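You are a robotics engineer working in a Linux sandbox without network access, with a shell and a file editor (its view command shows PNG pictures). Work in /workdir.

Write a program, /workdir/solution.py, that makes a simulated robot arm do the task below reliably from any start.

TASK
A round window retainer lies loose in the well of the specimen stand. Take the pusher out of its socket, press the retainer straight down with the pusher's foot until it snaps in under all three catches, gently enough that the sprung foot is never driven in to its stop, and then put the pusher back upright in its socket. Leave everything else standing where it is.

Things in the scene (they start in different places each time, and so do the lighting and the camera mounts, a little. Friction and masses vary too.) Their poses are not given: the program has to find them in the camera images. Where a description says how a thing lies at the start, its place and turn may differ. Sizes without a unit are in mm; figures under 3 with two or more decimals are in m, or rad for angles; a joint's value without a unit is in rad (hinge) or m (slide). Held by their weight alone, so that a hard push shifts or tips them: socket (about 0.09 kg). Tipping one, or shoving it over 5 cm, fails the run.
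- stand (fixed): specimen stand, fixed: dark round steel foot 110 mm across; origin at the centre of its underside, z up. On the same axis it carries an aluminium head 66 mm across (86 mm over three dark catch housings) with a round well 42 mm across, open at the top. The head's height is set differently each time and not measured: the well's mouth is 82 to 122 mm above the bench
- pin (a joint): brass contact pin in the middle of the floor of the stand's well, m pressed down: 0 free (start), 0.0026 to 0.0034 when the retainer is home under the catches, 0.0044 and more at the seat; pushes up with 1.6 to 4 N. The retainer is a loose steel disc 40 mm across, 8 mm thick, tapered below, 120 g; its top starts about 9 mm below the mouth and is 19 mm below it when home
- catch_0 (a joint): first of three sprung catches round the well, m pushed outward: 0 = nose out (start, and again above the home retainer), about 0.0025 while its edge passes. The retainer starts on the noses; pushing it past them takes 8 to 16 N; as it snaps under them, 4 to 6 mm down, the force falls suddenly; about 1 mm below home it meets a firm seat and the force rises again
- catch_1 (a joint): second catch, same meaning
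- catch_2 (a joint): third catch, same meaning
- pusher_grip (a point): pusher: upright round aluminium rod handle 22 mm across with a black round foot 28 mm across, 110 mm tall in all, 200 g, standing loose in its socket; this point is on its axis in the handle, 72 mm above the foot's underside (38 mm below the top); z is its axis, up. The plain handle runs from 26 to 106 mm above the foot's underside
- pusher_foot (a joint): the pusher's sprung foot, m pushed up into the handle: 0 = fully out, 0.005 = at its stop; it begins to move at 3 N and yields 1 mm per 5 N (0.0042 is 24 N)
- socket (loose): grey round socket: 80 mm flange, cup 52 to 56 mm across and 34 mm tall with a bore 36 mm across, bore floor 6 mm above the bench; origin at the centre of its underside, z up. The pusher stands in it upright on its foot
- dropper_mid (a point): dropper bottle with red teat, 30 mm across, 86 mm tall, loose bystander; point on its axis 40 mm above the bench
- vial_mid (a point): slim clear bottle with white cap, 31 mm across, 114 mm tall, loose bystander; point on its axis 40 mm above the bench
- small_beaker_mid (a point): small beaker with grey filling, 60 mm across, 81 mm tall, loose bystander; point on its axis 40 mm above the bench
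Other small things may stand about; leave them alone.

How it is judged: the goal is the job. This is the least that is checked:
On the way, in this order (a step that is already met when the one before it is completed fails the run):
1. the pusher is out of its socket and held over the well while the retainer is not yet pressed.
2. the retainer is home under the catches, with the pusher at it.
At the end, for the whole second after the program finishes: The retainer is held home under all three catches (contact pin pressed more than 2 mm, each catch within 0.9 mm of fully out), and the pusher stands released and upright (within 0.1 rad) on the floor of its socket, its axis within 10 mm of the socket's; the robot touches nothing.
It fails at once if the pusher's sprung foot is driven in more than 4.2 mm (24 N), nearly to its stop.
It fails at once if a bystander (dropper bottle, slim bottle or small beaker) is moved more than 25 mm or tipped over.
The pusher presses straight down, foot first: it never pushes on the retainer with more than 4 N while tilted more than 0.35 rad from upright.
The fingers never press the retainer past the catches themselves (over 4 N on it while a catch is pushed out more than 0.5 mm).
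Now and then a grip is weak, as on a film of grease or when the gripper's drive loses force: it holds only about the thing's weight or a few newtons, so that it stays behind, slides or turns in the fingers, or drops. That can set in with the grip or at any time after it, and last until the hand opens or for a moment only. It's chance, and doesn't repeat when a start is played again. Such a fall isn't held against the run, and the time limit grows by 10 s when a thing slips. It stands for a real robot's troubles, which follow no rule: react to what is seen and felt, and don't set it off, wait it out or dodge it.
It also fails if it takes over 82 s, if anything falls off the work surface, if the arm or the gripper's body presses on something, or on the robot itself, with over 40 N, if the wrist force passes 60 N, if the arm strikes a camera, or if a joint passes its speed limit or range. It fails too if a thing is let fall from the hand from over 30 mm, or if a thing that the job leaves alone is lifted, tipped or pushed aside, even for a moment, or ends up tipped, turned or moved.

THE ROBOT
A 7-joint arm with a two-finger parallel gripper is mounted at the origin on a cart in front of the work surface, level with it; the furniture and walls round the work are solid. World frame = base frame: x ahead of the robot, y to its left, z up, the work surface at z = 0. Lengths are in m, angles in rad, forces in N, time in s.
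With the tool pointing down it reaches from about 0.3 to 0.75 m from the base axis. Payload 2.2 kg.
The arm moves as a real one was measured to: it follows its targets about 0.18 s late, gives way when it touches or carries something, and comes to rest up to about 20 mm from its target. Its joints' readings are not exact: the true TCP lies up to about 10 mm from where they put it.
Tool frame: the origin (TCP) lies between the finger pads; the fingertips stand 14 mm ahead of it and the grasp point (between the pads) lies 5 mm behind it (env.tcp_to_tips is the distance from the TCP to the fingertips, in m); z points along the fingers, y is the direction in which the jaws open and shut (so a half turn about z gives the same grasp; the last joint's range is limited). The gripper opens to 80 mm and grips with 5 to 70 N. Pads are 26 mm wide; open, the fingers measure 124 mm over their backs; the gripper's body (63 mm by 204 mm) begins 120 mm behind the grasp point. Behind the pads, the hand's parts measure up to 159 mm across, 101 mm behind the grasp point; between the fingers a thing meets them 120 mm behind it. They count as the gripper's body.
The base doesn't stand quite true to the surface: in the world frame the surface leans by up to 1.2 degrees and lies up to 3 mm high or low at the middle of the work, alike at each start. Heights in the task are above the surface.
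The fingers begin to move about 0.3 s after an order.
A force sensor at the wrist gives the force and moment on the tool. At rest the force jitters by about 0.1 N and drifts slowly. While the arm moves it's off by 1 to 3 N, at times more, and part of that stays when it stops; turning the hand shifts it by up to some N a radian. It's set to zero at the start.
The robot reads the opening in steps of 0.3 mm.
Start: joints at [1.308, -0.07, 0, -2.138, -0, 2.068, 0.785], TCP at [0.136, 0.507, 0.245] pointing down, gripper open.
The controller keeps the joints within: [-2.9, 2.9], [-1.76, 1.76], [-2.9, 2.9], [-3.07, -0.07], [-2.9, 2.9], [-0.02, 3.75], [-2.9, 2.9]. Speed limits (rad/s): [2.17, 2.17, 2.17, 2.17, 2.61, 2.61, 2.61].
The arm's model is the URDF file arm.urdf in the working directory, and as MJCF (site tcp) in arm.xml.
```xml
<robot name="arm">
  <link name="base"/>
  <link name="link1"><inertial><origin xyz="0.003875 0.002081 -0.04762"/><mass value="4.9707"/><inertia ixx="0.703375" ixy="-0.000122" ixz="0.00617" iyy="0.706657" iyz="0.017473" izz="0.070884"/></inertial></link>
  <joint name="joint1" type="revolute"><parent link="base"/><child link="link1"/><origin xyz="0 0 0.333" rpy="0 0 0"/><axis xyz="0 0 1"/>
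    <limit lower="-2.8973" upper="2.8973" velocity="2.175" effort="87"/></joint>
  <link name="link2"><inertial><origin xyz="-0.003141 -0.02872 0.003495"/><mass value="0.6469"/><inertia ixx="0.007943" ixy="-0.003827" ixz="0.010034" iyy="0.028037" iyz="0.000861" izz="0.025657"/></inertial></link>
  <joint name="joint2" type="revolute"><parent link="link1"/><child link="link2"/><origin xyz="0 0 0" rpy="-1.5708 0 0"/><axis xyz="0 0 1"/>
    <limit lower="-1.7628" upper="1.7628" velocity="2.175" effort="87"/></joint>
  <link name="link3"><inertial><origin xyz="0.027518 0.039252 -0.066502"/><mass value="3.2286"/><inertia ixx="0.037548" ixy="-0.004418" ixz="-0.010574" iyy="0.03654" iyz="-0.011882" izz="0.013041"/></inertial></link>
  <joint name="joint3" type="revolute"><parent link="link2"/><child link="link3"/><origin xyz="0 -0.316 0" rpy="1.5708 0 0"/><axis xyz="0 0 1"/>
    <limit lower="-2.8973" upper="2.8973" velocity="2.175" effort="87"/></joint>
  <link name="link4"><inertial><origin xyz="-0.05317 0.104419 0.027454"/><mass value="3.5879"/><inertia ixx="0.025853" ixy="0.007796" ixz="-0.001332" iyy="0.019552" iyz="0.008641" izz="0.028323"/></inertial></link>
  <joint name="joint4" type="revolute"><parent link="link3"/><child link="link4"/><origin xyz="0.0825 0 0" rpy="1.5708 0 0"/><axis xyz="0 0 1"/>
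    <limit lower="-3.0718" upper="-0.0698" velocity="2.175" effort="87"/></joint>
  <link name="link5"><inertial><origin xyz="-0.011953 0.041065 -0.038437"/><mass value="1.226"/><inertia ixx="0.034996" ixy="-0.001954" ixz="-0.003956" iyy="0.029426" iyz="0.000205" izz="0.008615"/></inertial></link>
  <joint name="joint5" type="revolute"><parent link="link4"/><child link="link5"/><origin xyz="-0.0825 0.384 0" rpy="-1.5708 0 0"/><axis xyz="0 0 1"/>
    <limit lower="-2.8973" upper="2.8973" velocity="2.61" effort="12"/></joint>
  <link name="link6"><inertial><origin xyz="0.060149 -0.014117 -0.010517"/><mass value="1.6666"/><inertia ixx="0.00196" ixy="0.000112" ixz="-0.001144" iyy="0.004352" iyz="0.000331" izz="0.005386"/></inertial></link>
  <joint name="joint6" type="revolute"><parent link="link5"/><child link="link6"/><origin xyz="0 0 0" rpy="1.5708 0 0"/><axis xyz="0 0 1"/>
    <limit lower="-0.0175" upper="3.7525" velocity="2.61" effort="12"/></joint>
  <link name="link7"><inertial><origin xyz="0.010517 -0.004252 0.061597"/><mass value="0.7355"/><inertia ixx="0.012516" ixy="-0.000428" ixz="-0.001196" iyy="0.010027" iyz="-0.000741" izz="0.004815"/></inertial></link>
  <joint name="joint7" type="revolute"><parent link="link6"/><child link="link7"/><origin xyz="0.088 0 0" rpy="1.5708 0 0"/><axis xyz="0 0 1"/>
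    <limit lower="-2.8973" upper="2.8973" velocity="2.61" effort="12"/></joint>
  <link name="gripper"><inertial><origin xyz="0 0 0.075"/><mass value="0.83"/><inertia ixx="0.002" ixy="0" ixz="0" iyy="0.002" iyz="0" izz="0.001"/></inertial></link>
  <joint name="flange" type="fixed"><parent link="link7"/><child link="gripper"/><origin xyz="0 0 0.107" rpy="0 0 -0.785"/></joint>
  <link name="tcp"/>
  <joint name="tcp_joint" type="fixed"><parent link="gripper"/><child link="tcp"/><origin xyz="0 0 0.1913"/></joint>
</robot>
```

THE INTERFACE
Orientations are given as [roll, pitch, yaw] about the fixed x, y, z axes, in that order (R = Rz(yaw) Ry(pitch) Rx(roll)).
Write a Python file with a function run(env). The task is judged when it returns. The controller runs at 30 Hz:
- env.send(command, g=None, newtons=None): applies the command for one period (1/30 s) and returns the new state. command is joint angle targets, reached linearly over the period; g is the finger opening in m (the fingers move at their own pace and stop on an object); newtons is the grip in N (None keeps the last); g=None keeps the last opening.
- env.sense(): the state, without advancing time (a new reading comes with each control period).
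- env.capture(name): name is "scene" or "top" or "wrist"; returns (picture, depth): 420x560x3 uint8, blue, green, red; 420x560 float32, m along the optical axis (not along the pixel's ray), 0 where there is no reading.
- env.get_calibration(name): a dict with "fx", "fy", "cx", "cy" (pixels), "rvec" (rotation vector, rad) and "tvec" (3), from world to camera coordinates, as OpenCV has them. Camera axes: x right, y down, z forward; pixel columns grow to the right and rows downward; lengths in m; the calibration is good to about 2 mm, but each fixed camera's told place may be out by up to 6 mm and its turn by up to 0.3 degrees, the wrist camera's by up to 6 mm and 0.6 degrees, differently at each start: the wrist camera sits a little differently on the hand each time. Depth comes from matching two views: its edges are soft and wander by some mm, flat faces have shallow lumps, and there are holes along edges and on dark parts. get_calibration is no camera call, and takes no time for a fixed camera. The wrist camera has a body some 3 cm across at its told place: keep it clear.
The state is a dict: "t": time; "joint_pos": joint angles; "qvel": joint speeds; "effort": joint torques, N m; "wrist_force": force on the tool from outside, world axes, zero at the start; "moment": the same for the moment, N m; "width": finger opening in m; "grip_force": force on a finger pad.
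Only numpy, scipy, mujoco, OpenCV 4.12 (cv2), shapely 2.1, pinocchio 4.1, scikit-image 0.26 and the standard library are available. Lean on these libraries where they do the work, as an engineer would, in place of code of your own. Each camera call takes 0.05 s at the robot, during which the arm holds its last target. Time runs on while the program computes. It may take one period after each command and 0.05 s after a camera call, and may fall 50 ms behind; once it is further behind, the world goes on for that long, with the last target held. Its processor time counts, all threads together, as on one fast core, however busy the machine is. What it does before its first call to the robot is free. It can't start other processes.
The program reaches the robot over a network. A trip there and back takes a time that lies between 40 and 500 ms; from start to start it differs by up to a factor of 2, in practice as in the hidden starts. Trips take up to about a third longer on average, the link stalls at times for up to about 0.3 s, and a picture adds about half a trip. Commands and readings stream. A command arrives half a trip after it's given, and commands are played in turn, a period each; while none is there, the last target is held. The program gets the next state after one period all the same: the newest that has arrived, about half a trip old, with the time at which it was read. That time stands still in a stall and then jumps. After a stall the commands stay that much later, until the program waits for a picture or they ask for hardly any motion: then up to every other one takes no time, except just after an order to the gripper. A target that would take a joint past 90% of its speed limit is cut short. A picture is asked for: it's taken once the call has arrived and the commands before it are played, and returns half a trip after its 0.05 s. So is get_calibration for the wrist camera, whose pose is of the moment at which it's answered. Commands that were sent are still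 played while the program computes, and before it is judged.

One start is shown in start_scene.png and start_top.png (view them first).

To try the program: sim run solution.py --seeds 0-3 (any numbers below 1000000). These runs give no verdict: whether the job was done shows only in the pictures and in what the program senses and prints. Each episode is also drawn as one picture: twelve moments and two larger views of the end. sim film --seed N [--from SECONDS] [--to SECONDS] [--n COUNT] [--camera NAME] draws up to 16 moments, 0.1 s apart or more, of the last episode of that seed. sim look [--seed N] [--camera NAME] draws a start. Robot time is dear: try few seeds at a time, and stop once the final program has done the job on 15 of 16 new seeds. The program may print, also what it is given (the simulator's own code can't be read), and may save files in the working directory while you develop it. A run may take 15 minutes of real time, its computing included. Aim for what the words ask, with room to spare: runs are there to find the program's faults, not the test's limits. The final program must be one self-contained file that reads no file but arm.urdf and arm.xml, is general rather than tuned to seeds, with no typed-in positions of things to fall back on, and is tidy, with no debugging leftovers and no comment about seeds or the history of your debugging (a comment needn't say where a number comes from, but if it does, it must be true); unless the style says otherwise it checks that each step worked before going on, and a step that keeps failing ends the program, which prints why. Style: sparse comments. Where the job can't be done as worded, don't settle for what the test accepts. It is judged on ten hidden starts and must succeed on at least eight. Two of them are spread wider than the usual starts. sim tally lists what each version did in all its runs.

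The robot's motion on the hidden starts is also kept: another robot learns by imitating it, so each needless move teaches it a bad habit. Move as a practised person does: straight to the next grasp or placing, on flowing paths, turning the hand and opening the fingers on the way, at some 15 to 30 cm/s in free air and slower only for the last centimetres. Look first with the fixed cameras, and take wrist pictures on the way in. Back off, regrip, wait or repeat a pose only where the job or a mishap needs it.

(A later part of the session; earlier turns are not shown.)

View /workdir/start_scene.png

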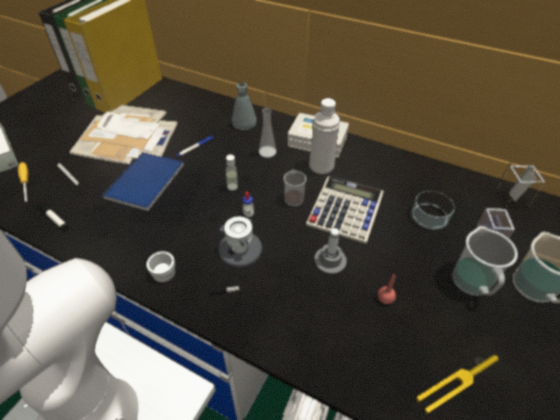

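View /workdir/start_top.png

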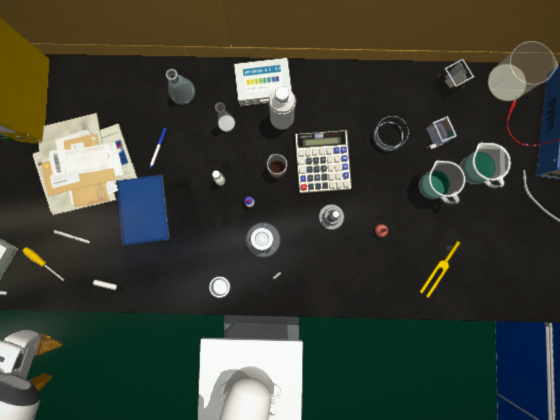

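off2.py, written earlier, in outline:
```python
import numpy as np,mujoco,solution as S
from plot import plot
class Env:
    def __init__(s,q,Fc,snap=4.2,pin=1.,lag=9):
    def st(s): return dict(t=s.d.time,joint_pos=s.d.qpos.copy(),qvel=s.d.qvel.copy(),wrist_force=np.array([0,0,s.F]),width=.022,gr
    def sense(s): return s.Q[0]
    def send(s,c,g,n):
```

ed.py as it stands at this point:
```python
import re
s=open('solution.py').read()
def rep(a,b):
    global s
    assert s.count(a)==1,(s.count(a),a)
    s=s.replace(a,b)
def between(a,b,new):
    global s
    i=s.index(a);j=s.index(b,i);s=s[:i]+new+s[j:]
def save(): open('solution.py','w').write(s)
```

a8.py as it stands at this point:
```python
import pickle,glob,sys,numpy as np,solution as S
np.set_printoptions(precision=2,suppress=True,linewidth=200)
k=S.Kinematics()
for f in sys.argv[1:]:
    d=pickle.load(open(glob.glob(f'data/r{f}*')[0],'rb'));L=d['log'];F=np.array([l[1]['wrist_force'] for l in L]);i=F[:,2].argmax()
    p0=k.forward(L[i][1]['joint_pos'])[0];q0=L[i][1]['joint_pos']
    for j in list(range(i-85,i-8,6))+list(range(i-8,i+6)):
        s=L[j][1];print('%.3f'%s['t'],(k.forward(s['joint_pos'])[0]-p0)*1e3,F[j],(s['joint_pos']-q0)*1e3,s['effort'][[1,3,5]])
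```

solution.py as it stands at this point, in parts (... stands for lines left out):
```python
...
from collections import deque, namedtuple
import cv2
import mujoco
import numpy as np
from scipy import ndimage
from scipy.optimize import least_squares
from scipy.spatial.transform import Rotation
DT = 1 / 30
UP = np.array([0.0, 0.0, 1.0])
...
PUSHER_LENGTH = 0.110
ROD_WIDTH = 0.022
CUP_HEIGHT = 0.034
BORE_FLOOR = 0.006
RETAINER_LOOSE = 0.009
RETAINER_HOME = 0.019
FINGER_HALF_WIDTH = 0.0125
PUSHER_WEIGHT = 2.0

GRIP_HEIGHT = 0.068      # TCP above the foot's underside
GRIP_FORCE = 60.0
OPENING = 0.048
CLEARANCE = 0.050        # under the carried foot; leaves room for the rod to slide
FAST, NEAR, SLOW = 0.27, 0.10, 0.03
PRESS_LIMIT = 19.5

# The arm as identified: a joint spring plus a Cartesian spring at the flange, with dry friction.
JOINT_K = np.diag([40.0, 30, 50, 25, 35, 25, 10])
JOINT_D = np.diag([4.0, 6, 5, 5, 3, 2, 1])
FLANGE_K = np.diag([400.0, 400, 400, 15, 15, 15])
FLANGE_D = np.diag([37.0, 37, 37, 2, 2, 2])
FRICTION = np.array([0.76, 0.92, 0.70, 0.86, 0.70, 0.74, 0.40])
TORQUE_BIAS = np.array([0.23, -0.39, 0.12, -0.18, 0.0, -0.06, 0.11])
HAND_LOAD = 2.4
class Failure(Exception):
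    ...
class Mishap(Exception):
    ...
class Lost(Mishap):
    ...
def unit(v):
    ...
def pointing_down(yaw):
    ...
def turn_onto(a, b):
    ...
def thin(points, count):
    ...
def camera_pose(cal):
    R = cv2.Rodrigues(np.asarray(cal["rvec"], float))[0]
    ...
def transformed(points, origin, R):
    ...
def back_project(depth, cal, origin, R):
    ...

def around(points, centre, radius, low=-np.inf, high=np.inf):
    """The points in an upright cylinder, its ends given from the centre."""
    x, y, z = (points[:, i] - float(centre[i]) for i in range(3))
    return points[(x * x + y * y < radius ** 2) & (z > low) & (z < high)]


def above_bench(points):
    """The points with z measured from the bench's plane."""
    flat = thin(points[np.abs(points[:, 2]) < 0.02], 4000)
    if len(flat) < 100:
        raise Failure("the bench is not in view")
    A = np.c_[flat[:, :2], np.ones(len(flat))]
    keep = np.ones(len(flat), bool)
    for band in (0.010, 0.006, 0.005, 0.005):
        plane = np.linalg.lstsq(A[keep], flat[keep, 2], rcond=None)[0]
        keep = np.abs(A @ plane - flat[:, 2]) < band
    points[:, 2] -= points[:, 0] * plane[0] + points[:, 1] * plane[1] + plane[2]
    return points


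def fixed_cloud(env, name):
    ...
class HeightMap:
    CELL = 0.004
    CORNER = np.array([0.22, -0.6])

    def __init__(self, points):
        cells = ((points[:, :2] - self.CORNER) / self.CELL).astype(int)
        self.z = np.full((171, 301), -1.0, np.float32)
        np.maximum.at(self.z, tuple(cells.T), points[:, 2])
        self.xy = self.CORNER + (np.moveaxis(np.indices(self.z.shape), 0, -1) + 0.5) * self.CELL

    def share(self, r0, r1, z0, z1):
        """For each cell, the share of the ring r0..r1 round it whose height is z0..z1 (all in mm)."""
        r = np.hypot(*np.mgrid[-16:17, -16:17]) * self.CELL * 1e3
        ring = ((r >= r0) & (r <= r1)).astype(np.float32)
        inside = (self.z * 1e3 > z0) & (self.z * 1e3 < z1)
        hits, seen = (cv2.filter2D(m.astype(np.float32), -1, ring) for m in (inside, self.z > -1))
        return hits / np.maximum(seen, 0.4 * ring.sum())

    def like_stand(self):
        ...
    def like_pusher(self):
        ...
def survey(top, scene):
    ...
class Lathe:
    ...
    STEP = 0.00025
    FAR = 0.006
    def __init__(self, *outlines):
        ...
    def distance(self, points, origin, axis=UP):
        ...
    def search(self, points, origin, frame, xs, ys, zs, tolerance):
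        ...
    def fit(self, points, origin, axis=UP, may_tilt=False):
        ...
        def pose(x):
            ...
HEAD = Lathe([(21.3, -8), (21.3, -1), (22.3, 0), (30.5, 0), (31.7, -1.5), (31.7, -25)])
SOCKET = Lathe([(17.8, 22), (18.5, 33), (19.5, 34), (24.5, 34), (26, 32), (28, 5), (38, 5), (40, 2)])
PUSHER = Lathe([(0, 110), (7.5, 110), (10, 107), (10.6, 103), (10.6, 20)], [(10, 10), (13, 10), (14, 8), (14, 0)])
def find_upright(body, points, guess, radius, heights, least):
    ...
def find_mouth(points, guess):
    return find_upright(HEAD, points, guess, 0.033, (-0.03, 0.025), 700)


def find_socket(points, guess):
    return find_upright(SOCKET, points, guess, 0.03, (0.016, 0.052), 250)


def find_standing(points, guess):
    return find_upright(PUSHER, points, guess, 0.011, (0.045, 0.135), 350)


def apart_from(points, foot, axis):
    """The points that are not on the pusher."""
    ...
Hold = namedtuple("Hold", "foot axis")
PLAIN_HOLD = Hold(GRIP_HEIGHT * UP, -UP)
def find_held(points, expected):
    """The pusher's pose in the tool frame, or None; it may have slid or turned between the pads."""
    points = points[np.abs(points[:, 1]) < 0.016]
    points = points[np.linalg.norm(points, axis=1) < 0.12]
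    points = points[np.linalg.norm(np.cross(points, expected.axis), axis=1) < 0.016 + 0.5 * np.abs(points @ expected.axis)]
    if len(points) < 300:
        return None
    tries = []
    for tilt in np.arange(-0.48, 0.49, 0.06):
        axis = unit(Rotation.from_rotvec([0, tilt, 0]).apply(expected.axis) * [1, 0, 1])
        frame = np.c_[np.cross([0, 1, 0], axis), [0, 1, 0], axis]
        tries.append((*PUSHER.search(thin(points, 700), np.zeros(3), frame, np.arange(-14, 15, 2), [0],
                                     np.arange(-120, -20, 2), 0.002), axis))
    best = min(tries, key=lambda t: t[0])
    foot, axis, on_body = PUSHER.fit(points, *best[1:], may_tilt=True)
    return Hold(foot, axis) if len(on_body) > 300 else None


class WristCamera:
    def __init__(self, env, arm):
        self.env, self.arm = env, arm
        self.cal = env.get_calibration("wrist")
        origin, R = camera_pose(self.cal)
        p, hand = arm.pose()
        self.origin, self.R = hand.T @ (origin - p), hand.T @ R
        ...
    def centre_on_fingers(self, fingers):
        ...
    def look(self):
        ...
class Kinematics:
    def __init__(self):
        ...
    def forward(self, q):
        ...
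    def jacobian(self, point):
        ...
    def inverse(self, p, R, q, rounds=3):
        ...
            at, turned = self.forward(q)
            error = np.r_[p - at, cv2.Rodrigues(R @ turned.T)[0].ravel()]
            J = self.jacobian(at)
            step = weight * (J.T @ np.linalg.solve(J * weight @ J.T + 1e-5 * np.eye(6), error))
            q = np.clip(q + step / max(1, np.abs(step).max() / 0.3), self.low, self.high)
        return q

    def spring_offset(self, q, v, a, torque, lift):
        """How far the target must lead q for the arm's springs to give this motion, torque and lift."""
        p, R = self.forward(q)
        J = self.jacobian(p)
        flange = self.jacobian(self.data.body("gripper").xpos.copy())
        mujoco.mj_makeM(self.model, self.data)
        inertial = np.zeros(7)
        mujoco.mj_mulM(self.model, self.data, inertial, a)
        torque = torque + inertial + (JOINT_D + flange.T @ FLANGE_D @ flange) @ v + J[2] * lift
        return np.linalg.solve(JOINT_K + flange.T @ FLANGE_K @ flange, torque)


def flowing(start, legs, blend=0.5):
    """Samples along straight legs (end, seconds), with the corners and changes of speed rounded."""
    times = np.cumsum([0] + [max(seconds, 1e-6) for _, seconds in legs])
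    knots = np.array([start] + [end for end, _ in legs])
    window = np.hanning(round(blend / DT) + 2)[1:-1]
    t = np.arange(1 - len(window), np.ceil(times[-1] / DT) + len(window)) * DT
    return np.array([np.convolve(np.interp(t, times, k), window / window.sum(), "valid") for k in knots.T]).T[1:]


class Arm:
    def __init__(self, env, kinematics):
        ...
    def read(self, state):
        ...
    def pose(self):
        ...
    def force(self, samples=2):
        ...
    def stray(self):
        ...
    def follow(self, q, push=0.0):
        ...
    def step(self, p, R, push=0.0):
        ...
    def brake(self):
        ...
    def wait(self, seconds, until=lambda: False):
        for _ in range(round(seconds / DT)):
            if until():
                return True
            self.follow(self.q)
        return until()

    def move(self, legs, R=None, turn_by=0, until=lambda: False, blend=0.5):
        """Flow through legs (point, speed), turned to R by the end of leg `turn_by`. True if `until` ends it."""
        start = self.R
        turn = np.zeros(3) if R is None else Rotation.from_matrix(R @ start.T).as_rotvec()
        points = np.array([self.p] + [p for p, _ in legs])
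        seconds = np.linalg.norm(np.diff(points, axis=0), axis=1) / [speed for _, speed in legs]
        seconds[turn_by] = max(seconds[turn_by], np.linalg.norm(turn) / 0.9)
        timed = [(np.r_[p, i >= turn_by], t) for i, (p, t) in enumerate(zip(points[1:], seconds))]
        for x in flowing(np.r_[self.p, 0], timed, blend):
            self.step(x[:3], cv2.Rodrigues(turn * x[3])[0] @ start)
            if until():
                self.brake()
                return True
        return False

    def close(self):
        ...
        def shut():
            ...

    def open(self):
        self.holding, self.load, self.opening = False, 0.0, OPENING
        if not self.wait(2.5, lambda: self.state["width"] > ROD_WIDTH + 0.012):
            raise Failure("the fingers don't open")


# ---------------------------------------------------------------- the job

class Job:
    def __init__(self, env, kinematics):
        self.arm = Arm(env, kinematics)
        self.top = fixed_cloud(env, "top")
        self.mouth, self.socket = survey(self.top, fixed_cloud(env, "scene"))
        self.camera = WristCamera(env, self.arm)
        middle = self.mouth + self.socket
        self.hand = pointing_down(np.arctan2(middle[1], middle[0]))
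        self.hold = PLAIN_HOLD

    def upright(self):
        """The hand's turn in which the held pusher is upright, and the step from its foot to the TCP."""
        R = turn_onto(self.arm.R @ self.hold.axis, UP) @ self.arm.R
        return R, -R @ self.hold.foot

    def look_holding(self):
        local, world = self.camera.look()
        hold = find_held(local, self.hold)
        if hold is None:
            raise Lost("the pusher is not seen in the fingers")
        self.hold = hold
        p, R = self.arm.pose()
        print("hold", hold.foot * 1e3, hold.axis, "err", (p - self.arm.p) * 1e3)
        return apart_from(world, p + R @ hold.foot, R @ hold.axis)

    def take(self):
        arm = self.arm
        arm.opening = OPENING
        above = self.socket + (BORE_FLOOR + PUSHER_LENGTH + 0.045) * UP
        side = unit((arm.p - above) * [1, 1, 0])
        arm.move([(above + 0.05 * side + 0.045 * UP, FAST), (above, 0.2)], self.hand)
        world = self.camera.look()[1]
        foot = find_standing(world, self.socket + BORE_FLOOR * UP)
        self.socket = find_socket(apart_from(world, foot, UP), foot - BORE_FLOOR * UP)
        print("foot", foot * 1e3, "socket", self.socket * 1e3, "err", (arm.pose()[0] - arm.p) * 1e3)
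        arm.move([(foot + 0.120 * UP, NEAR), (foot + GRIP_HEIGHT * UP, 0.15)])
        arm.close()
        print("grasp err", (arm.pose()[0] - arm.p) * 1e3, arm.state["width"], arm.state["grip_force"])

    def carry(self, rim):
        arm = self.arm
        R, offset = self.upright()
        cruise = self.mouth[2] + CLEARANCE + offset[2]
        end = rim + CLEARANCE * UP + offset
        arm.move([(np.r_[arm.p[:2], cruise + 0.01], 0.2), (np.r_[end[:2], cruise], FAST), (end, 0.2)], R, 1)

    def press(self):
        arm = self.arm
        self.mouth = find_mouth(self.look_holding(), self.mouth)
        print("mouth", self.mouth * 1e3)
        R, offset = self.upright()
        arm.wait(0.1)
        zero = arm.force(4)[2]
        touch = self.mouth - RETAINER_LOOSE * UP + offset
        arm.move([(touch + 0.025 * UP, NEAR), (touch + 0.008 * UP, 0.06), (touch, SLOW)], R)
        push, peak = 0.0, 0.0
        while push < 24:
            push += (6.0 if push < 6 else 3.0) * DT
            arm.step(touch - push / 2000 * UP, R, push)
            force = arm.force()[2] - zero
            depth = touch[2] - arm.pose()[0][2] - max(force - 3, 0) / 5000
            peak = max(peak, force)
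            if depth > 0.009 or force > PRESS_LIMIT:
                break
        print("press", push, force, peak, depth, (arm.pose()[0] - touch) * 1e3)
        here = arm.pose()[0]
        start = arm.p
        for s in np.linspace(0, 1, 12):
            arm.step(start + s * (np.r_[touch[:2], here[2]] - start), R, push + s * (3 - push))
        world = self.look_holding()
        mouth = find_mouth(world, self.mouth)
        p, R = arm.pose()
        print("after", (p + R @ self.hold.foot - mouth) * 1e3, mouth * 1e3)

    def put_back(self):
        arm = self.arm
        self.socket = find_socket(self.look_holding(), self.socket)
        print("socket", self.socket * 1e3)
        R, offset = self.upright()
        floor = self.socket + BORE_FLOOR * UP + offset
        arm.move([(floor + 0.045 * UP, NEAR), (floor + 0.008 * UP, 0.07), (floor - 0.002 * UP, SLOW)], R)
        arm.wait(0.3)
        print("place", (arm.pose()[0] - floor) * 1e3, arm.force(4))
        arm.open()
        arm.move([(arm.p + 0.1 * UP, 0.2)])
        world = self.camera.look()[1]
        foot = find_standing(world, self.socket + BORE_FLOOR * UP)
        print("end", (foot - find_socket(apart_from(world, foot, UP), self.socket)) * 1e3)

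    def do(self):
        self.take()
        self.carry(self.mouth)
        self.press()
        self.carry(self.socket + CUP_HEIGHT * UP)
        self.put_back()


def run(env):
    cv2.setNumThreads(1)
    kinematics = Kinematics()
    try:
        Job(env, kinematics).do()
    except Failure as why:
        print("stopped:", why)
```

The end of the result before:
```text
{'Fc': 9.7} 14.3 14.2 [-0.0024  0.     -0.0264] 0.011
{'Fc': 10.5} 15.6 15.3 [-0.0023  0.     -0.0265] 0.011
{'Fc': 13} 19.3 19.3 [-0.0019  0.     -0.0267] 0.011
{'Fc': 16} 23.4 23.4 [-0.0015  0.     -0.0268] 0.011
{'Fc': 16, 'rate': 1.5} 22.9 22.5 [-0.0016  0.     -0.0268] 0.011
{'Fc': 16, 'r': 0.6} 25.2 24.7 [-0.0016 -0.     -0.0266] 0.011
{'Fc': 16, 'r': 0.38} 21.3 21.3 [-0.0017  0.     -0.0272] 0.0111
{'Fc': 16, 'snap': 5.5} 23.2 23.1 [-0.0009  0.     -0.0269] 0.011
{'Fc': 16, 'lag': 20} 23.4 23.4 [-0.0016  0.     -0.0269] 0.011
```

```bash
cd /workdir; cat > off3.py <<'E'
from off2 import *
def trial(Fc,pat,amp,r=.55,snap=4.2,pin=1,lag=9,rate=2,give=2000):
    R=S.pointing_down(0);q=k.inverse(np.array([r,0,.17]),R,np.array([0,0,0,-2.1,0,2.1,.785]),20)
    e=Env(q,Fc,snap,pin,lag);a=S.Arm(e,k);a.load=2;a.lift=4.4;touch=np.array([r,0,.155]);e.top=.155-.068
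    a.move([(touch,.03)]);push=0;i=0
    while push<26:
        push+=(6 if push<8 else rate)/30;i+=1
        a.step(touch-push/give*S.UP,R,push+amp*np.clip((push-9)/3,0,1)*pat[i%len(pat)])
        f=a.force()[2];depth=touch[2]-a.pose()[0][2]-max(f-3,0)/5000
        if depth>.009 or f>19.5:break
    for s in np.linspace(0,1,12): a.step(a.p,R,push+s*(3-push))
    return e
P=[]
for pat,amp in[([0],0),([1,-1],4),([1,-1],8),([1,-.5,-.5],4),([1,-.5,-.5],6),([1,0,-1,0],3),([1,0,-1,0],5),([1,-1/3,-1/3,-1/3],6),(np.sin(np.arange(5)*2*np.pi/5),3),(np.sin(np.arange(6)*np.pi/3),3)]:
    es=[trial(Fc,pat,amp) for Fc in(15.7,15.8,15.9,16)];print(np.round(pat,1),amp,[round(e.pk,1).item() for e in es],round(es[0].x,4))
    e=es[0];t=np.arange(len(e.log))/30;P.append((str(pat)+str(amp),t,[[l[1],(.087-l[0][2])*1e3] for l in e.log]))
plot(P,'a.png',H=170)
E
python3 off3.py
```

View /workdir/a.png

```text
[0] 0 [23.8, 23.9, 24.0, 24.2] 0.011
[ 1 -1] 4 [21.8, 21.6, 21.9, 22.1] 0.011
[ 1 -1] 8 [20.2, 20.3, 20.3, 20.8] 0.011
[ 1.  -0.5 -0.5] 4 [21.2, 21.1, 21.5, 21.5] 0.011
[ 1.  -0.5 -0.5] 6 [19.7, 19.9, 20.1, 20.1] 0.011
[ 1  0 -1  0] 3 [22.4, 22.2, 22.7, 22.9] 0.011
[ 1  0 -1  0] 5 [20.8, 21.8, 21.7, 21.4] 0.011
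[ 1.  -0.3 -0.3 -0.3] 6 [20.9, 20.7, 21.4, 21.4] 0.011
[ 0.   1.   0.6 -0.6 -1. ] 3 [20.5, 21.5, 22.3, 22.9] 0.011
[ 0.   0.9  0.9  0.  -0.9 -0.9] 3 [20.2, 21.5, 23.3, 19.5] 0.011
```

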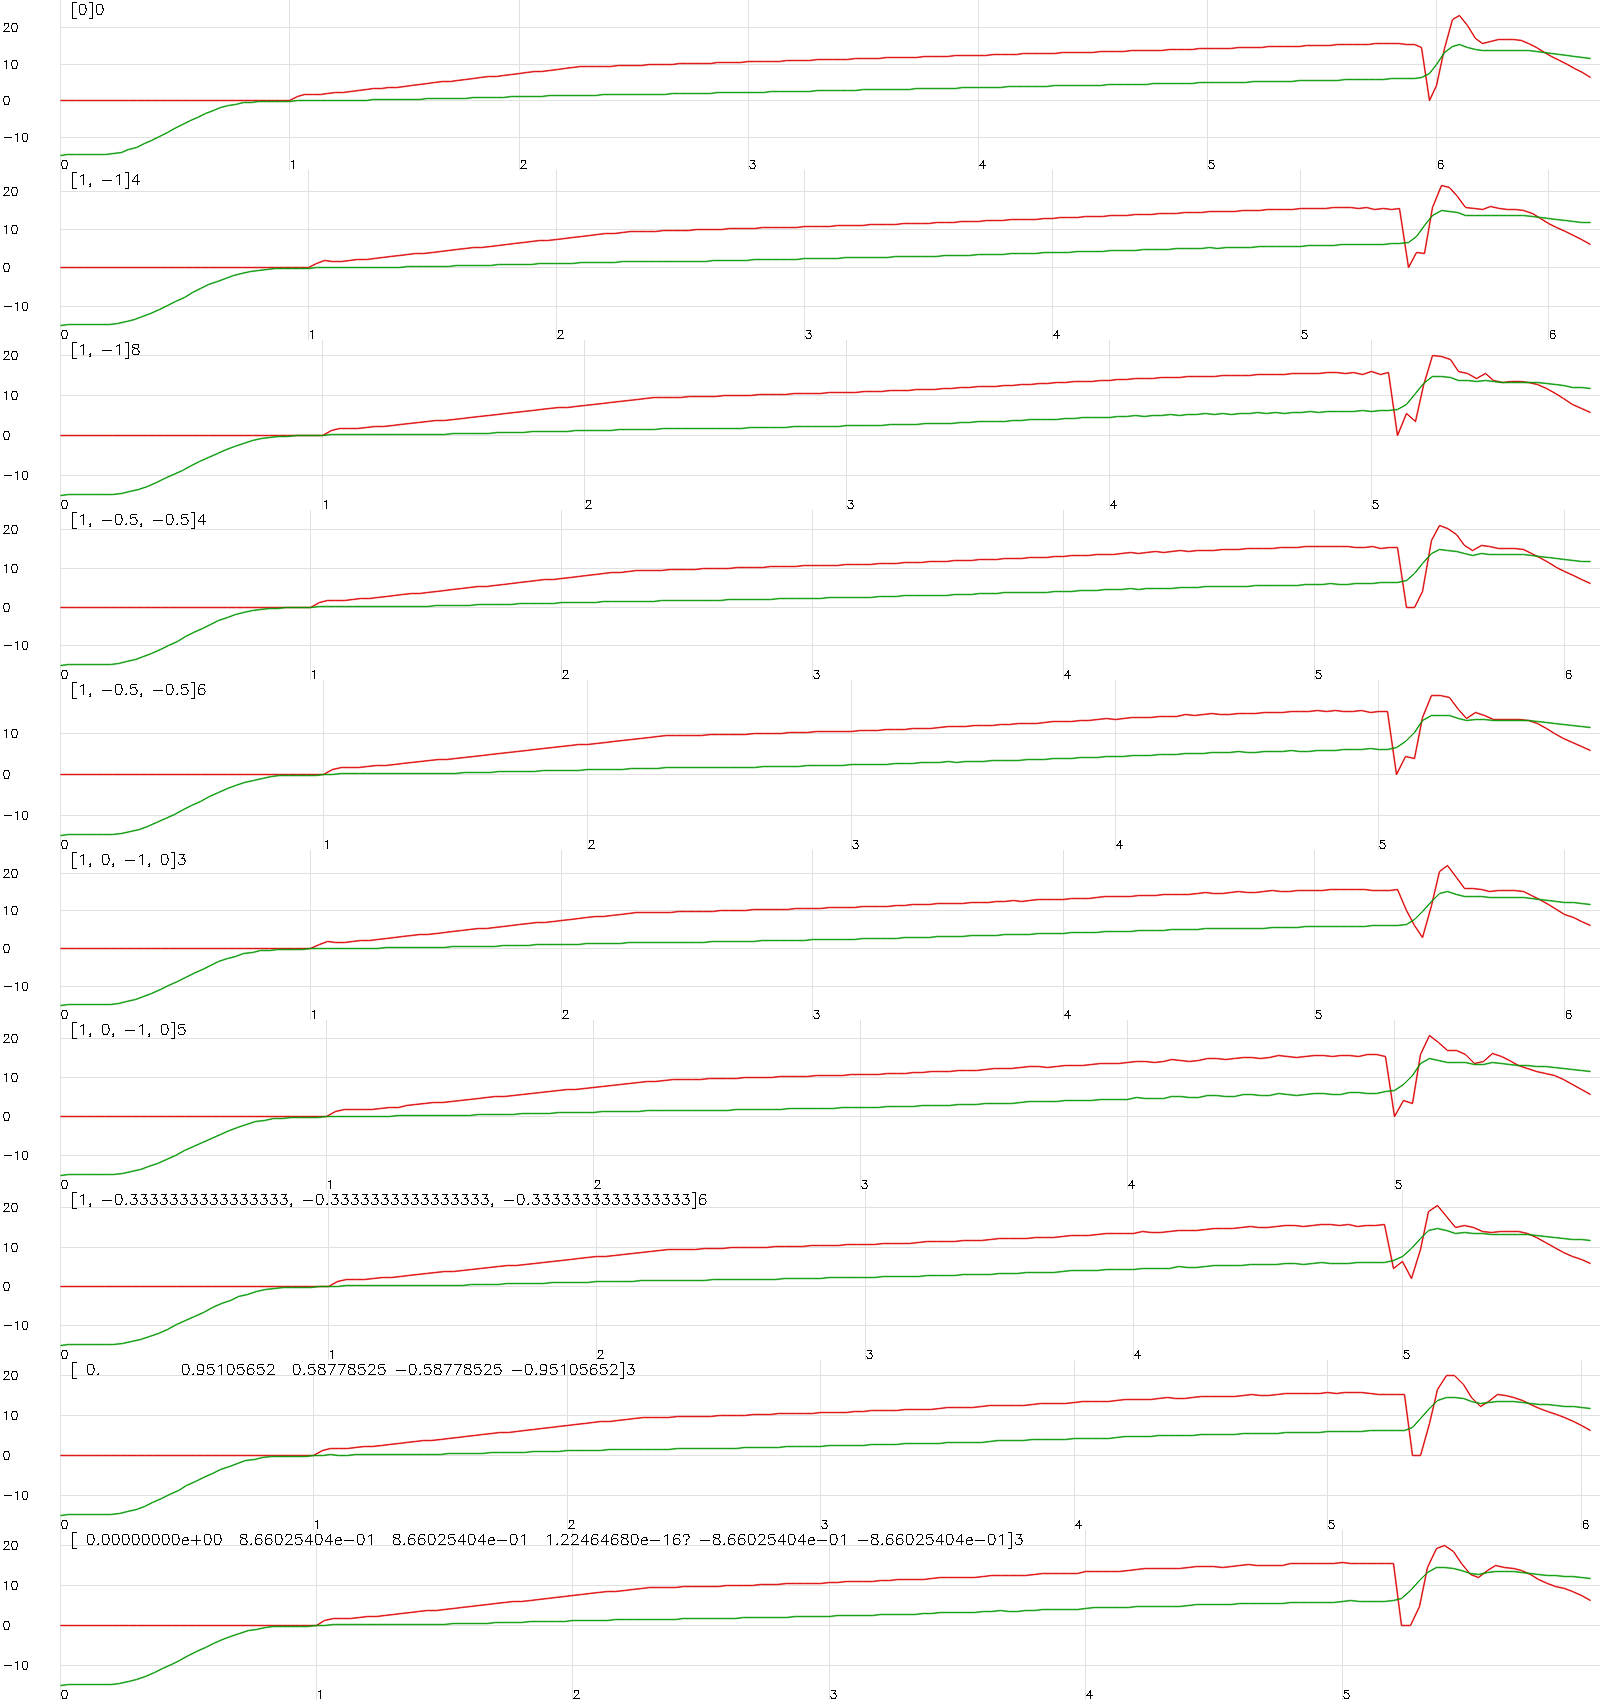

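```bash
cd /workdir; cat > e3.py <<'E'
from ed import *
rep("OPENING = 0.048","OPENING = 0.044")
rep("PRESS_LIMIT = 19.5\n","PRESS_LIMIT = 19.0\nTRIES = 6\n")
rep("def thin(",'''def tilt(axis):
    return np.arccos(np.clip(axis[2], -1, 1))


def thin(''')
rep("    def share(",'''    def cells(self, points):
        index = ((points[..., :2] - self.CORNER) / self.CELL).astype(int)
        return tuple(np.moveaxis(np.clip(index, 0, np.array(self.z.shape) - 1), -1, 0))

    def grown(self, radius):
        """Heights with everything widened by the radius."""
        size = 2 * round(radius / self.CELL) + 1
        return cv2.dilate(np.maximum(self.z, 0), cv2.getStructuringElement(cv2.MORPH_ELLIPSE, (size, size)))

    def share(''')
rep("        cells = ((points[:, :2] - self.CORNER) / self.CELL).astype(int)\n","")
rep("tuple(cells.T)","self.cells(points)")
between("def find_standing","class WristCamera",'''Pose = namedtuple("Pose", "foot axis")
PLAIN_HOLD = Pose(GRIP_HEIGHT * UP, -UP)


def find_standing(points, guess):
    foot = find_upright(PUSHER, points, guess, 0.011, (0.045, 0.135), 300)
    return None if foot is None else find_along(around(points, foot, 0.04, 0.035, 0.135), foot + 0.055 * UP, [UP])


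def find_along(points, middle, axes, least=300):
    """The pusher's pose, given roughly its middle and some directions its axis may have; or None."""
    if len(points) < least:
        return None
    tries, across = [], np.arange(-12, 13, 3)
    for axis in axes:
        origin = PUSHER.search(thin(points, 500), middle, turn_onto(UP, axis), across, across,
                               np.arange(-100, -10, 3), 0.003)[1]
        tries.append(PUSHER.fit(points, origin, axis, may_tilt=True))
    foot, axis, on_body = max(tries, key=lambda t: len(t[2]))
    return Pose(foot, axis) if len(on_body) >= least else None


def clumps(points, least):
    """Connected groups of points, the largest first."""
    if len(points) < least:
        return []
    plan = HeightMap(points)
    labels = ndimage.label(plan.z > -1, np.ones((3, 3)))[0][plan.cells(points)]
    sizes = np.bincount(labels)
    return [points[labels == i] for i in np.argsort(-sizes)[:4] if sizes[i] >= least]


def find_anyhow(points):
    """The pusher in any attitude among points that belong to nothing known, or None."""
    for clump in clumps(points, 300):
        middle = np.median(clump, 0).astype(float)
        core = thin(clump[np.linalg.norm(clump - middle, axis=1) < 0.07], 600).astype(float)
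        if len(core) < 100:
            continue
        axis = np.linalg.svd(core - core.mean(0), full_matrices=False)[2][0]
        axes = [a for a in (axis, -axis, UP) if a[2] > -0.6]
        pose = find_along(clump, core.mean(0), axes, max(300, 0.35 * len(clump)))
        if pose is not None:
            return pose
    return None


def find_held(points, expected):
    """The pusher's pose in the tool frame, or None; it may have slid or turned between the pads."""
    points = points[np.abs(points[:, 1]) < 0.016]
    points = points[np.linalg.norm(points, axis=1) < 0.12]
    grip = expected.foot - (expected.foot @ expected.axis) * expected.axis
    for turns in ([0.0], np.arange(-0.88, 0.89, 0.08)):
        tries = []
        for turn in turns:
            axis = unit(Rotation.from_rotvec([0, turn, 0]).apply(expected.axis) * [1, 0, 1])
            frame = np.c_[np.cross([0, 1, 0], axis), [0, 1, 0], axis]
            tries.append((*PUSHER.search(thin(points, 600), grip, frame, np.arange(-14, 15, 2), [0],
                                         np.arange(-122, -20, 2), 0.002), axis))
        foot, axis, on_body = PUSHER.fit(points, *min(tries, key=lambda t: t[0])[1:], may_tilt=True)
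        close = np.linalg.norm(points, axis=1) < 0.04
        if len(on_body) > 300 and np.sum(np.linalg.norm(on_body, axis=1) < 0.04) > 0.7 * close.sum() > 0:
            return Pose(foot, axis)
    return None


def apart_from(points, pusher):
    along = np.clip((points - pusher.foot) @ pusher.axis, 0, PUSHER_LENGTH)
    return points[np.linalg.norm(points - pusher.foot - np.outer(along, pusher.axis), axis=1) > 0.017]


''')
rep("    grip = expected.foot - (","    if len(points) < 300:\n        return None\n    grip = expected.foot - (")
rep("    def spring_offset(",'''    def sweep(self, q, p, R):
        """The joints after a straight move from q to the pose, or None if the arm can't make it."""
        start, turned = self.forward(q)
        turn = cv2.Rodrigues(R @ turned.T)[0].ravel()
        for s in np.linspace(0, 1, 3 + int(np.linalg.norm(turn) / 0.12 + np.linalg.norm(p - start) / 0.04))[1:]:
            goal, goal_R = start + s * (p - start), cv2.Rodrigues(s * turn)[0] @ turned
            before, q = q, self.inverse(goal, goal_R, q)
            at, at_R = self.forward(q)
            if np.linalg.norm(at - goal) > 0.002 or np.abs(at_R - goal_R).max() > 0.01 or np.abs(q - before).max() > 0.25:
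                return None
        return q

    def spring_offset(''')
between("    def move(self, legs","# ---------------------------------------------------------------- the job",'''    def move(self, legs, R=None, turning=slice(0, 1), until=lambda: False):
        """Flow through legs (point, speed), turning to R on some of them. True if `until` cut it short."""
        start = self.R
        turn = np.zeros(3) if R is None else Rotation.from_matrix(R @ start.T).as_rotvec()
        points = np.array([self.p] + [p for p, _ in legs])
        seconds = np.linalg.norm(np.diff(points, axis=0), axis=1) / [speed for _, speed in legs] + 1e-4
        seconds[turning] *= max(1, np.linalg.norm(turn) / 0.9 / seconds[turning].sum())
        share = np.zeros(len(legs))
        share[turning] = seconds[turning] / seconds[turning].sum()
        for x in flowing(np.c_[points, np.r_[0, share.cumsum()]], seconds):
            self.step(x[:3], cv2.Rodrigues(turn * x[3])[0] @ start)
            if until():
                self.brake()
                return True
        return False

    def yield_to_contact(self, push=0.0, seconds=0.3):
        """Bring the target back to where the arm is, so that it stops pushing."""
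        start, R = self.p, self.R
        rise = (self.pose()[0][2] - start[2]) * UP
        for s in np.linspace(0, 1, round(seconds / DT) + 1)[1:]:
            self.step(start + s * rise, R, push + s * (1.0 - push))

    def close(self):
        """Shut the fingers on the handle; False if the grip is felt to be weak."""
        self.opening, self.newtons = 0.0, GRIP_FORCE
        self.wait(2.0, lambda: self.state["width"] < ROD_WIDTH + 0.002)
        self.wait(0.4, lambda: self.state["grip_force"] > 0.8 * GRIP_FORCE)
        self.wait(0.07)
        if not 0.6 * ROD_WIDTH < self.state["width"] < ROD_WIDTH + 0.003:
            raise Lost("the fingers did not close on the handle")
        self.holding, self.load = True, PUSHER_WEIGHT
        return self.state["grip_force"] > 0.5 * GRIP_FORCE

    def open(self):
        self.holding, self.load, self.opening = False, 0.0, OPENING
        if not self.wait(2.5, lambda: self.state["width"] > ROD_WIDTH + 0.006):
            raise Failure("the fingers don't open")


''')
between("def flowing(","class Arm",'''def flowing(knots, seconds, blend=0.5):
    """Samples along straight legs between the knots, with corners and changes of speed rounded."""
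    times = np.r_[0, np.cumsum(seconds)]
    window = np.hanning(round(blend / DT) + 2)[1:-1]
    t = np.arange(2 - len(window), np.ceil(times[-1] / DT) + len(window)) * DT
    return np.array([np.convolve(np.interp(t, times, k), window / window.sum(), "valid") for k in knots.T]).T


class Surroundings:
    """What stands on the bench, the pusher aside."""
    FINGERS = [(x, side * (OPENING / 2 + 0.37 * back), 0.014 - back)
               for x in (-0.013, 0.013) for side in (-1, 1) for back in (0.03, 0.05, 0.07, 0.09)]
    BODY = [(x, y, -0.106 if abs(y) < 0.09 else -0.125) for x in (-0.032, 0, 0.032) for y in np.linspace(-0.102, 0.102, 9)]
    CAMERA = [(x, y, -0.15) for x in (0.06, 0.105) for y in (-0.03, 0, 0.02)]
    HAND = np.array(FINGERS + BODY + CAMERA)

    def __init__(self, points, socket, tcp):
        robot = (np.linalg.norm(points[:, :2] - tcp[:2], axis=1) < 0.25) & (points[:, 2] > tcp[2] - 0.04)
        pusher = (np.linalg.norm(points[:, :2] - socket[:2], axis=1) < 0.04) & (points[:, 2] > CUP_HEIGHT)
        self.map = HeightMap(points[~robot & ~pusher])
        self.near, self.wide = self.map.grown(0.012), self.map.grown(0.044)

    def room(self, p, R):
        """Least height of the hand's parts over the things beneath them."""
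        parts = p + self.HAND @ R.T
        return np.min(parts[:, 2] - self.near[self.map.cells(parts)])

    def route(self, start, end, hang):
        """Corners of the tautest path that stays `hang` over everything."""
        line = np.linspace(start, end, 40)
        line[:, 2] = np.maximum(line[:, 2], self.wide[self.map.cells(line)] + hang)
        corners = [0]
        while corners[-1] < len(line) - 1:
            i = corners[-1]
            slopes = (line[i + 1:, 2] - line[i, 2]) / np.arange(1, len(line) - i)
            corners.append(i + 1 + np.flatnonzero(slopes > slopes.max() - 1e-6)[-1])
        return [*line[corners], end]

    def unknown(self, points):
        """The points that stand out from what was there at the start."""
        x, y, z = points.T
        points = points[(x > 0.23) & (x < 0.89) & (np.abs(y) < 0.59) & (z > 0.008) & (z < 0.24)]
        return points[points[:, 2] > self.near[self.map.cells(points)] + 0.003]


''')
i=s.index("class Job:")
s=s[:i]+'''class Job:
    def __init__(self, env, kinematics):
        self.env, self.kin = env, kinematics
        self.arm = Arm(env, kinematics)
        top = fixed_cloud(env, "top")
        self.camera = WristCamera(env, self.arm)
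        self.mouth, self.socket = survey(top, fixed_cloud(env, "scene"))
        self.around = Surroundings(top, self.socket, self.arm.p)
        self.pusher = Pose(self.socket + BORE_FLOOR * UP, UP)
        self.hold = PLAIN_HOLD
        self.home = False

    def travel(self, end, R, rise=0.0):
        """Straight up by `rise`, then over everything to `end`."""
        arm = self.arm
        hang = CLEARANCE - 0.01 + (np.linalg.norm(self.hold.foot) if arm.holding else 0.014)
        corners = self.around.route(arm.p + rise * UP, end, hang)
        arm.move([(corners[0], 0.22)] + [(p, FAST) for p in corners[1:]], R, slice(1, None))

    def upright(self):
        """The hand's turn in which the held pusher is upright, and the step from its foot to the TCP."""
        R = turn_onto(self.arm.R @ self.hold.axis, UP) @ self.arm.R
        return R, -R @ self.hold.foot

    def carry(self, rim):
        R, offset = self.upright()
        end = rim + CLEARANCE * UP + offset
        beside = np.linalg.norm((end - self.arm.p)[:2]) > 0.03
        self.travel(end, R, 0.085 if beside else max(end[2] - self.arm.p[2], 0))

    def look_holding(self):
        """Measure the pusher in the fingers; returns the other points in view."""
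        local, world = self.camera.look()
        hold = find_held(local, self.hold)
        if hold is None:
            raise Failure("the fingers hold something, but it doesn't look like the pusher")
        self.hold = hold
        p, R = self.arm.pose()
        self.pusher = Pose(p + R @ hold.foot, R @ hold.axis)
        return apart_from(around(world, self.pusher.foot, 0.12), self.pusher)

    def in_socket(self):
        off = self.pusher.foot - self.socket - BORE_FLOOR * UP
        return np.linalg.norm(off[:2]) < 0.007 and abs(off[2]) < 0.004 and tilt(self.pusher.axis) < 0.07

    def look_at_pusher(self):
        """Measure the free pusher from close by, and the socket if that is where it stands."""
        world = self.camera.look()[1]
        foot, axis = self.pusher
        if tilt(axis) < 0.1:
            found = find_standing(world, foot)
        else:
            middle = foot + PUSHER_LENGTH / 2 * axis
            found = find_along(self.around.unknown(levelled(world, middle, self.socket)), middle, [axis])
        if found is None:
            raise Lost("the pusher is not where it was expected")
        self.pusher = found
        if np.linalg.norm((found.foot - self.socket)[:2]) < 0.04:
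            socket = find_socket(apart_from(around(world, found.foot, 0.08), found), self.socket)
            self.socket = self.socket if socket is None else socket

    def grip(self, legs, R):
        """Come in along the legs and close on the pusher."""
        arm = self.arm

        def order_ahead():
            if np.linalg.norm(arm.p - legs[-1][0]) < 0.004:
                arm.opening, arm.newtons = 0.0, GRIP_FORCE

        arm.move(legs, R, until=order_ahead)
        if not arm.close():
            print("the grip is weak: gripping again")
            arm.open()
            arm.close()
        self.hold = Pose(R.T @ (self.pusher.foot - legs[-1][0]), R.T @ self.pusher.axis)

    def hand_for(self, foot, axis):
        """A turn of the hand along the pusher that leaves room there and at the stand."""
        middle = self.mouth + foot
        choices = []
        for swing in (0, 0.5, -0.5, 1.0, -1.0, 1.5, -1.5):
            R = pointing_down(np.arctan2(middle[1], middle[0]) + swing)
            room = min(self.around.room(foot + GRIP_HEIGHT * axis, turn_onto(UP, axis) @ R),
                       self.around.room(self.mouth + (GRIP_HEIGHT - RETAINER_HOME) * UP, R))
            choices.append((min(room, 0.01), R))
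        return max(choices, key=lambda c: c[0])[1]

    def take(self):
        """Grip the standing or leaning pusher from above."""
        arm = self.arm
        arm.opening = OPENING
        foot, axis = self.pusher
        hand = self.hand_for(foot, axis)
        above = foot + PUSHER_LENGTH * axis + 0.045 * UP
        self.travel(above, hand, max(above[2] - arm.p[2], 0))
        self.look_at_pusher()
        foot, axis = self.pusher
        if tilt(axis) < 0.08:
            foot, axis = foot + GRIP_HEIGHT * (axis - UP), UP
        self.grip([(foot + 0.128 * axis, NEAR), (foot + GRIP_HEIGHT * axis, 0.15)], turn_onto(UP, axis) @ hand)

    def regrip(self):
        """Let go of the pusher where it stands in the well and grip it afresh."""
        arm = self.arm
        arm.open()
        R = turn_onto(arm.R[:, 2], -UP) @ arm.R
        self.pusher = Pose(self.pusher.foot, UP)
        arm.wait(0.1)
        self.grip([(self.pusher.foot + GRIP_HEIGHT * UP, 0.06)], R)

    def lower(self, floor, beyond=0.0):
        """Lower the upright pusher until its foot is at `floor`; returns the wrist's free reading."""
        arm = self.arm
        R, offset = self.upright()
        goal = floor + offset
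        height = arm.p[2] - goal[2]
        resting = height < 0.006
        free = self.free_force if resting else arm.force(1)[2]
        legs = [(goal + 0.55 * height * UP, NEAR), (goal + 0.008 * UP, 0.07)] if height > 0.02 else []
        legs += [(goal + 0.004 * UP, SLOW)] if resting else []

        def blocked():
            return not resting and arm.force(3)[2] - free > 5 and arm.pose()[0][2] > goal[2] + 0.005

        if arm.move(legs + [(goal - beyond * UP, SLOW)], R, until=blocked) \\
                or not arm.wait(0.8, lambda: arm.pose()[0][2] < goal[2] + 0.0045):
            arm.yield_to_contact()
            raise Mishap("the foot met something on the way down")
        self.free_force = free
        return goal

    def find_well(self):
        mouth = find_mouth(self.look_holding(), self.mouth)
        if mouth is None:
            raise Mishap("the well is not seen under the pusher")
        self.mouth = mouth

    def press(self):
        """Press the retainer home, and measure how deep the foot then stands."""
        arm = self.arm
        self.find_well()
        before = self.hold
        # As the catches give, the hand swings a little towards the base.
        touch = self.lower(self.mouth - RETAINER_LOOSE * UP + 0.002 * unit(self.mouth * [1, 1, 0]))
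        firm = 0.056 < before.foot[2] < 0.095 and tilt(-before.axis) < 0.3
        R, push, force, peak = arm.R, 0.0, 0.0, 0.0
        while firm and force < PRESS_LIMIT and push < PRESS_LIMIT + 4:
            push += (8.0 if push < 7 else 2.5) * DT
            arm.step(touch - push / 2000 * UP, R, push)
            force = arm.force()[2] - self.free_force
            depth = touch[2] - arm.pose()[0][2] - max(force - 3, 0) / 5000
            peak = max(peak, force)
            if depth > 0.013 or (depth > 0.0085 and force > 7):
                break
        arm.yield_to_contact(push)
        self.find_well()
        depth = self.mouth[2] - self.pusher.foot[2] - max(arm.force(1)[2] - self.free_force - 3, 0) / 5000
        self.home = depth > RETAINER_HOME - 0.0004
        print(f"pressed with up to {peak:.1f} N; the foot stands {depth * 1e3:.1f} mm deep")
        if not firm or np.linalg.norm(self.hold.foot - before.foot) > 0.003:
            print("the pusher has slid in the fingers: gripping again")
            self.regrip()

    def put_back(self):
        arm = self.arm
        world = self.look_holding()
        socket = find_socket(world, self.socket)
        if socket is None:
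            raise Mishap("the socket is not seen under the pusher")
        self.socket = socket
        self.lower(socket + BORE_FLOOR * UP, beyond=0.002)
        arm.open()
        self.pusher = Pose(socket + BORE_FLOOR * UP, UP)
        arm.move([(arm.p - 0.1 * arm.R[:, 2], 0.2)])
        self.look_at_pusher()

    def search(self):
        """Find the pusher after losing it."""
        arm = self.arm
        arm.open()

        def vantages():
            yield np.r_[arm.p[:2], max(arm.p[2], 0.26)]
            for name in ("scene", "top"):
                news = self.around.unknown(fixed_cloud(self.env, name))
                for clump in clumps(news[(news[:, 2] > 0.013) & (news[:, 2] < 0.13)], 60)[:2]:
                    yield np.r_[np.median(clump, 0)[:2], 0.26]
            for place in (self.socket, self.mouth):
                yield np.r_[place[:2], 0.28]

        for view in vantages():
            view[:2] *= np.clip(np.hypot(*view[:2]), 0.33, 0.68) / np.hypot(*view[:2])
            R = turn_onto(arm.R[:, 2], -UP) @ arm.R
            self.travel(view, R, max(view[2] - arm.p[2], 0))
            world = self.camera.look()[1]
            found = find_anyhow(self.around.unknown(levelled(world, view, self.socket)))
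            if found is not None:
                self.pusher = found
                return
        raise Failure("the pusher is nowhere to be seen")

    def plan_raising(self):
        """Turns of the hand for gripping the fallen pusher at a slant and for standing it in the socket."""
        foot, axis = self.pusher
        normal = unit(UP - axis[2] * axis)
        plans = []
        for slant, flip in [(s, f) for s in (0.78, 0.55, 1.0) for f in (1, -1)]:
            z = -np.cos(slant) * normal - np.sin(slant) * axis
            y = flip * np.cross(normal, axis)
            R = np.c_[np.cross(y, z), y, z]
            p = foot + 0.06 * axis - 0.013 * z
            q = self.kin.sweep(self.arm.q, p - 0.06 * z + 0.08 * UP, R)
            if q is None or self.kin.sweep(q, p, R) is None:
                continue
            for swing in np.arange(-3, 3.1, 0.5):
                erect = Rotation.from_rotvec(swing * UP).as_matrix() @ turn_onto(axis, UP) @ R
                placed = self.socket + BORE_FLOOR * UP + erect @ R.T @ (p - foot)
                room = min(self.around.room(p, R), self.around.room(placed, erect) + 0.01, 0.015)
                plans.append((Rotation.from_matrix(erect @ R.T).magnitude() - 200 * room + abs(slant - 0.78),
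                              q, R, erect, placed))
        for _, q, R, erect, placed in sorted(plans, key=lambda plan: plan[0]):
            q = self.kin.sweep(q, placed + 0.17 * UP, erect)
            if q is not None and self.kin.sweep(q, placed, erect) is not None:
                return R, erect
        raise Failure("the fallen pusher is out of reach")

    def raise_fallen(self):
        arm = self.arm
        R, erect = self.plan_raising()
        self.travel(self.pusher.foot + 0.06 * self.pusher.axis - 0.07 * R[:, 2] + 0.03 * UP, R)
        for _ in range(8):
            before = self.pusher
            self.look_at_pusher()
            if np.linalg.norm(self.pusher.foot - before.foot) < 0.003:
                break
        foot, axis = self.pusher
        level = unit(np.cross(UP, axis))
        y = level * np.sign(level @ R[:, 1])
        R = turn_onto(R[:, 1], y) @ R
        p = foot + 0.06 * axis - 0.013 * R[:, 2] - 0.001 * UP
        self.grip([(p + 0.035 * UP, NEAR), (p, 0.06)], R)
        erect = turn_onto(erect @ self.hold.axis, UP) @ erect
        end = self.socket + (CUP_HEIGHT + CLEARANCE) * UP - erect @ self.hold.foot
        height = max(self.mouth[2] + 0.12, 0.22)
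        arm.move([(np.r_[arm.p[:2], height], 0.2), (np.r_[end[:2], height], 0.2), (end, 0.2)], erect, slice(1, 2))
        self.put_back()

    def next_step(self):
        arm = self.arm
        if not arm.holding:
            if tilt(self.pusher.axis) > 0.7:
                return self.raise_fallen()
            self.take()
        if not self.home:
            if np.linalg.norm((self.pusher.foot - self.mouth)[:2]) > 0.007 or self.pusher.foot[2] > self.mouth[2]:
                self.carry(self.mouth)
            self.press()
        if self.home:
            self.carry(self.socket + CUP_HEIGHT * UP)
            self.put_back()

    def do(self):
        lost, trouble = False, "the retainer does not stay home, or the pusher does not stand in its socket"
        for _ in range(TRIES):
            try:
                if lost:
                    lost = False
                    self.search()
                self.next_step()
                if self.home and not self.arm.holding and self.in_socket():
                    return
            except Mishap as why:
                print("mishap:", why)
                lost, trouble = isinstance(why, Lost), str(why)
        raise Failure(f"still failing after {TRIES} tries: {trouble}")


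def run(env):
    cv2.setNumThreads(1)
    for _ in range(2):  # page the working memory in before the clock runs
        np.ones(30_000_000, np.uint8)
    try:
        Job(env, Kinematics()).do()
        print("done: the retainer is home and the pusher stands in its socket")
    except Failure as why:
        print("stopped:", why)
'''
rep("        self.home = False\n","        self.free_force = 0.0\n        self.home = False\n")
# wrist heights are taken from the bench seen in the same picture
rep("find_along(self.around.unknown(levelled(world, middle, self.socket)), middle, [axis])","find_along(self.around.unknown(around(world, middle, 0.1), bench_height(world)), middle, [axis])")
rep("self.around.unknown(levelled(world, view, self.socket))","self.around.unknown(world, bench_height(world))")
between("    def unknown(","class Arm",'''    def unknown(self, points, bench=0.0):
        """The points that stand out from what was there at the start."""
        x, y, z = points.T
        points = points[(x > 0.23) & (x < 0.89) & (np.abs(y) < 0.59) & (z > bench + 0.008) & (z < 0.24)]
        return points[points[:, 2] > bench + self.near[self.map.cells(points)] + 0.003]


''')
rep("def above_bench",'''def bench_height(points):
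    low = points[np.abs(points[:, 2]) < 0.025, 2]
    return float(np.median(low)) if len(low) else 0.0


def above_bench''')
s=s.replace("self.around","self.things")
save()
E
python3 e3.py; cat >> dev.py <<'E'
_lh=Job.look_holding
def _l(s):
    r=_lh(s);print('   t %.1f hold'%s.arm.state['t'],s.hold.foot*1e3,s.hold.axis,'foot',s.pusher.foot*1e3,'mouth',s.mouth*1e3,'grip',round(s.arm.state['grip_force']));return r
Job.look_holding=_l
_lp=Job.look_at_pusher
def _p(s):
    _lp(s);print('   t %.1f pusher'%s.arm.state['t'],s.pusher.foot*1e3,s.pusher.axis,'rel socket',(s.pusher.foot-s.socket)*1e3)
Job.look_at_pusher=_p
E
cat > replay.py <<'E'
import pickle,glob,sys,time,numpy as np,solution as S
np.set_printoptions(precision=3,suppress=True,linewidth=200)
class E:
    def __init__(s,d):
        s.d=d;s.w=[p for p in d['pics'] if p[0]=='wrist'];s.st=d['pics'][0][2];s.i=0
    def capture(s,n):
        if n!='wrist': return [p for p in s.d['pics'] if p[0]==n][0][1]
        s.st=s.w[s.i][2];return s.w[s.i][1]
    def get_calibration(s,n): return s.d['cal'][n]
    def sense(s): return s.st
def load(f):
    e=E(pickle.load(open(glob.glob(f'data/r{f}*')[0],'rb')));return e,S.Job(e,S.Kinematics())
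if __name__=="__main__":
  for f in sys.argv[1:]:
    e,j=load(f);print(j.hand_for(*j.pusher)[:,0],j.things.route(j.arm.p,j.socket+[0,0,.16],.054),j.things.route(j.socket+[0,0,.16],j.mouth+[0,0,.118],.108))
    for e.i,fn in enumerate([j.look_at_pusher,j.find_well,j.find_well,j.look_holding]):
        t=time.process_time();fn();print(j.pusher,j.hold,j.mouth,j.socket,round(time.process_time()-t,2))
    e.i=4;w=j.camera.look()[1];print(S.find_anyhow(j.things.unknown(w,S.bench_height(w))))
E
python3 replay.py 006 007
```

```text
Traceback (most recent call last):
  File "/workdir/e3.py", line 482, in <module>
    rep("        self.home = False\n","        self.free_force = 0.0\n        self.home = False\n")
    ~~~^^^^^^^^^^^^^^^^^^^^^^^^^^^^^^^^^^^^^^^^^^^^^^^^^^^^^^^^^^^^^^^^^^^^^^^^^^^^^^^^^^^^^^^^^^^^
  File "/workdir/ed.py", line 5, in rep
    assert s.count(a)==1,(s.count(a),a)
           ^^^^^^^^^^^^^
AssertionError: (0, '        self.home = False\n')
Traceback (most recent call last):
  File "/workdir/replay.py", line 15, in <module>
    e,j=load(f);print(j.hand_for(*j.pusher)[:,0],j.things.route(j.arm.p,j.socket+[0,0,.16],.054),j.things.route(j.socket+[0,0,.16],j.mouth+[0,0,.118],.108))
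                      ^^^^^^^^^^
AttributeError: 'Job' object has no attribute 'hand_for'
```

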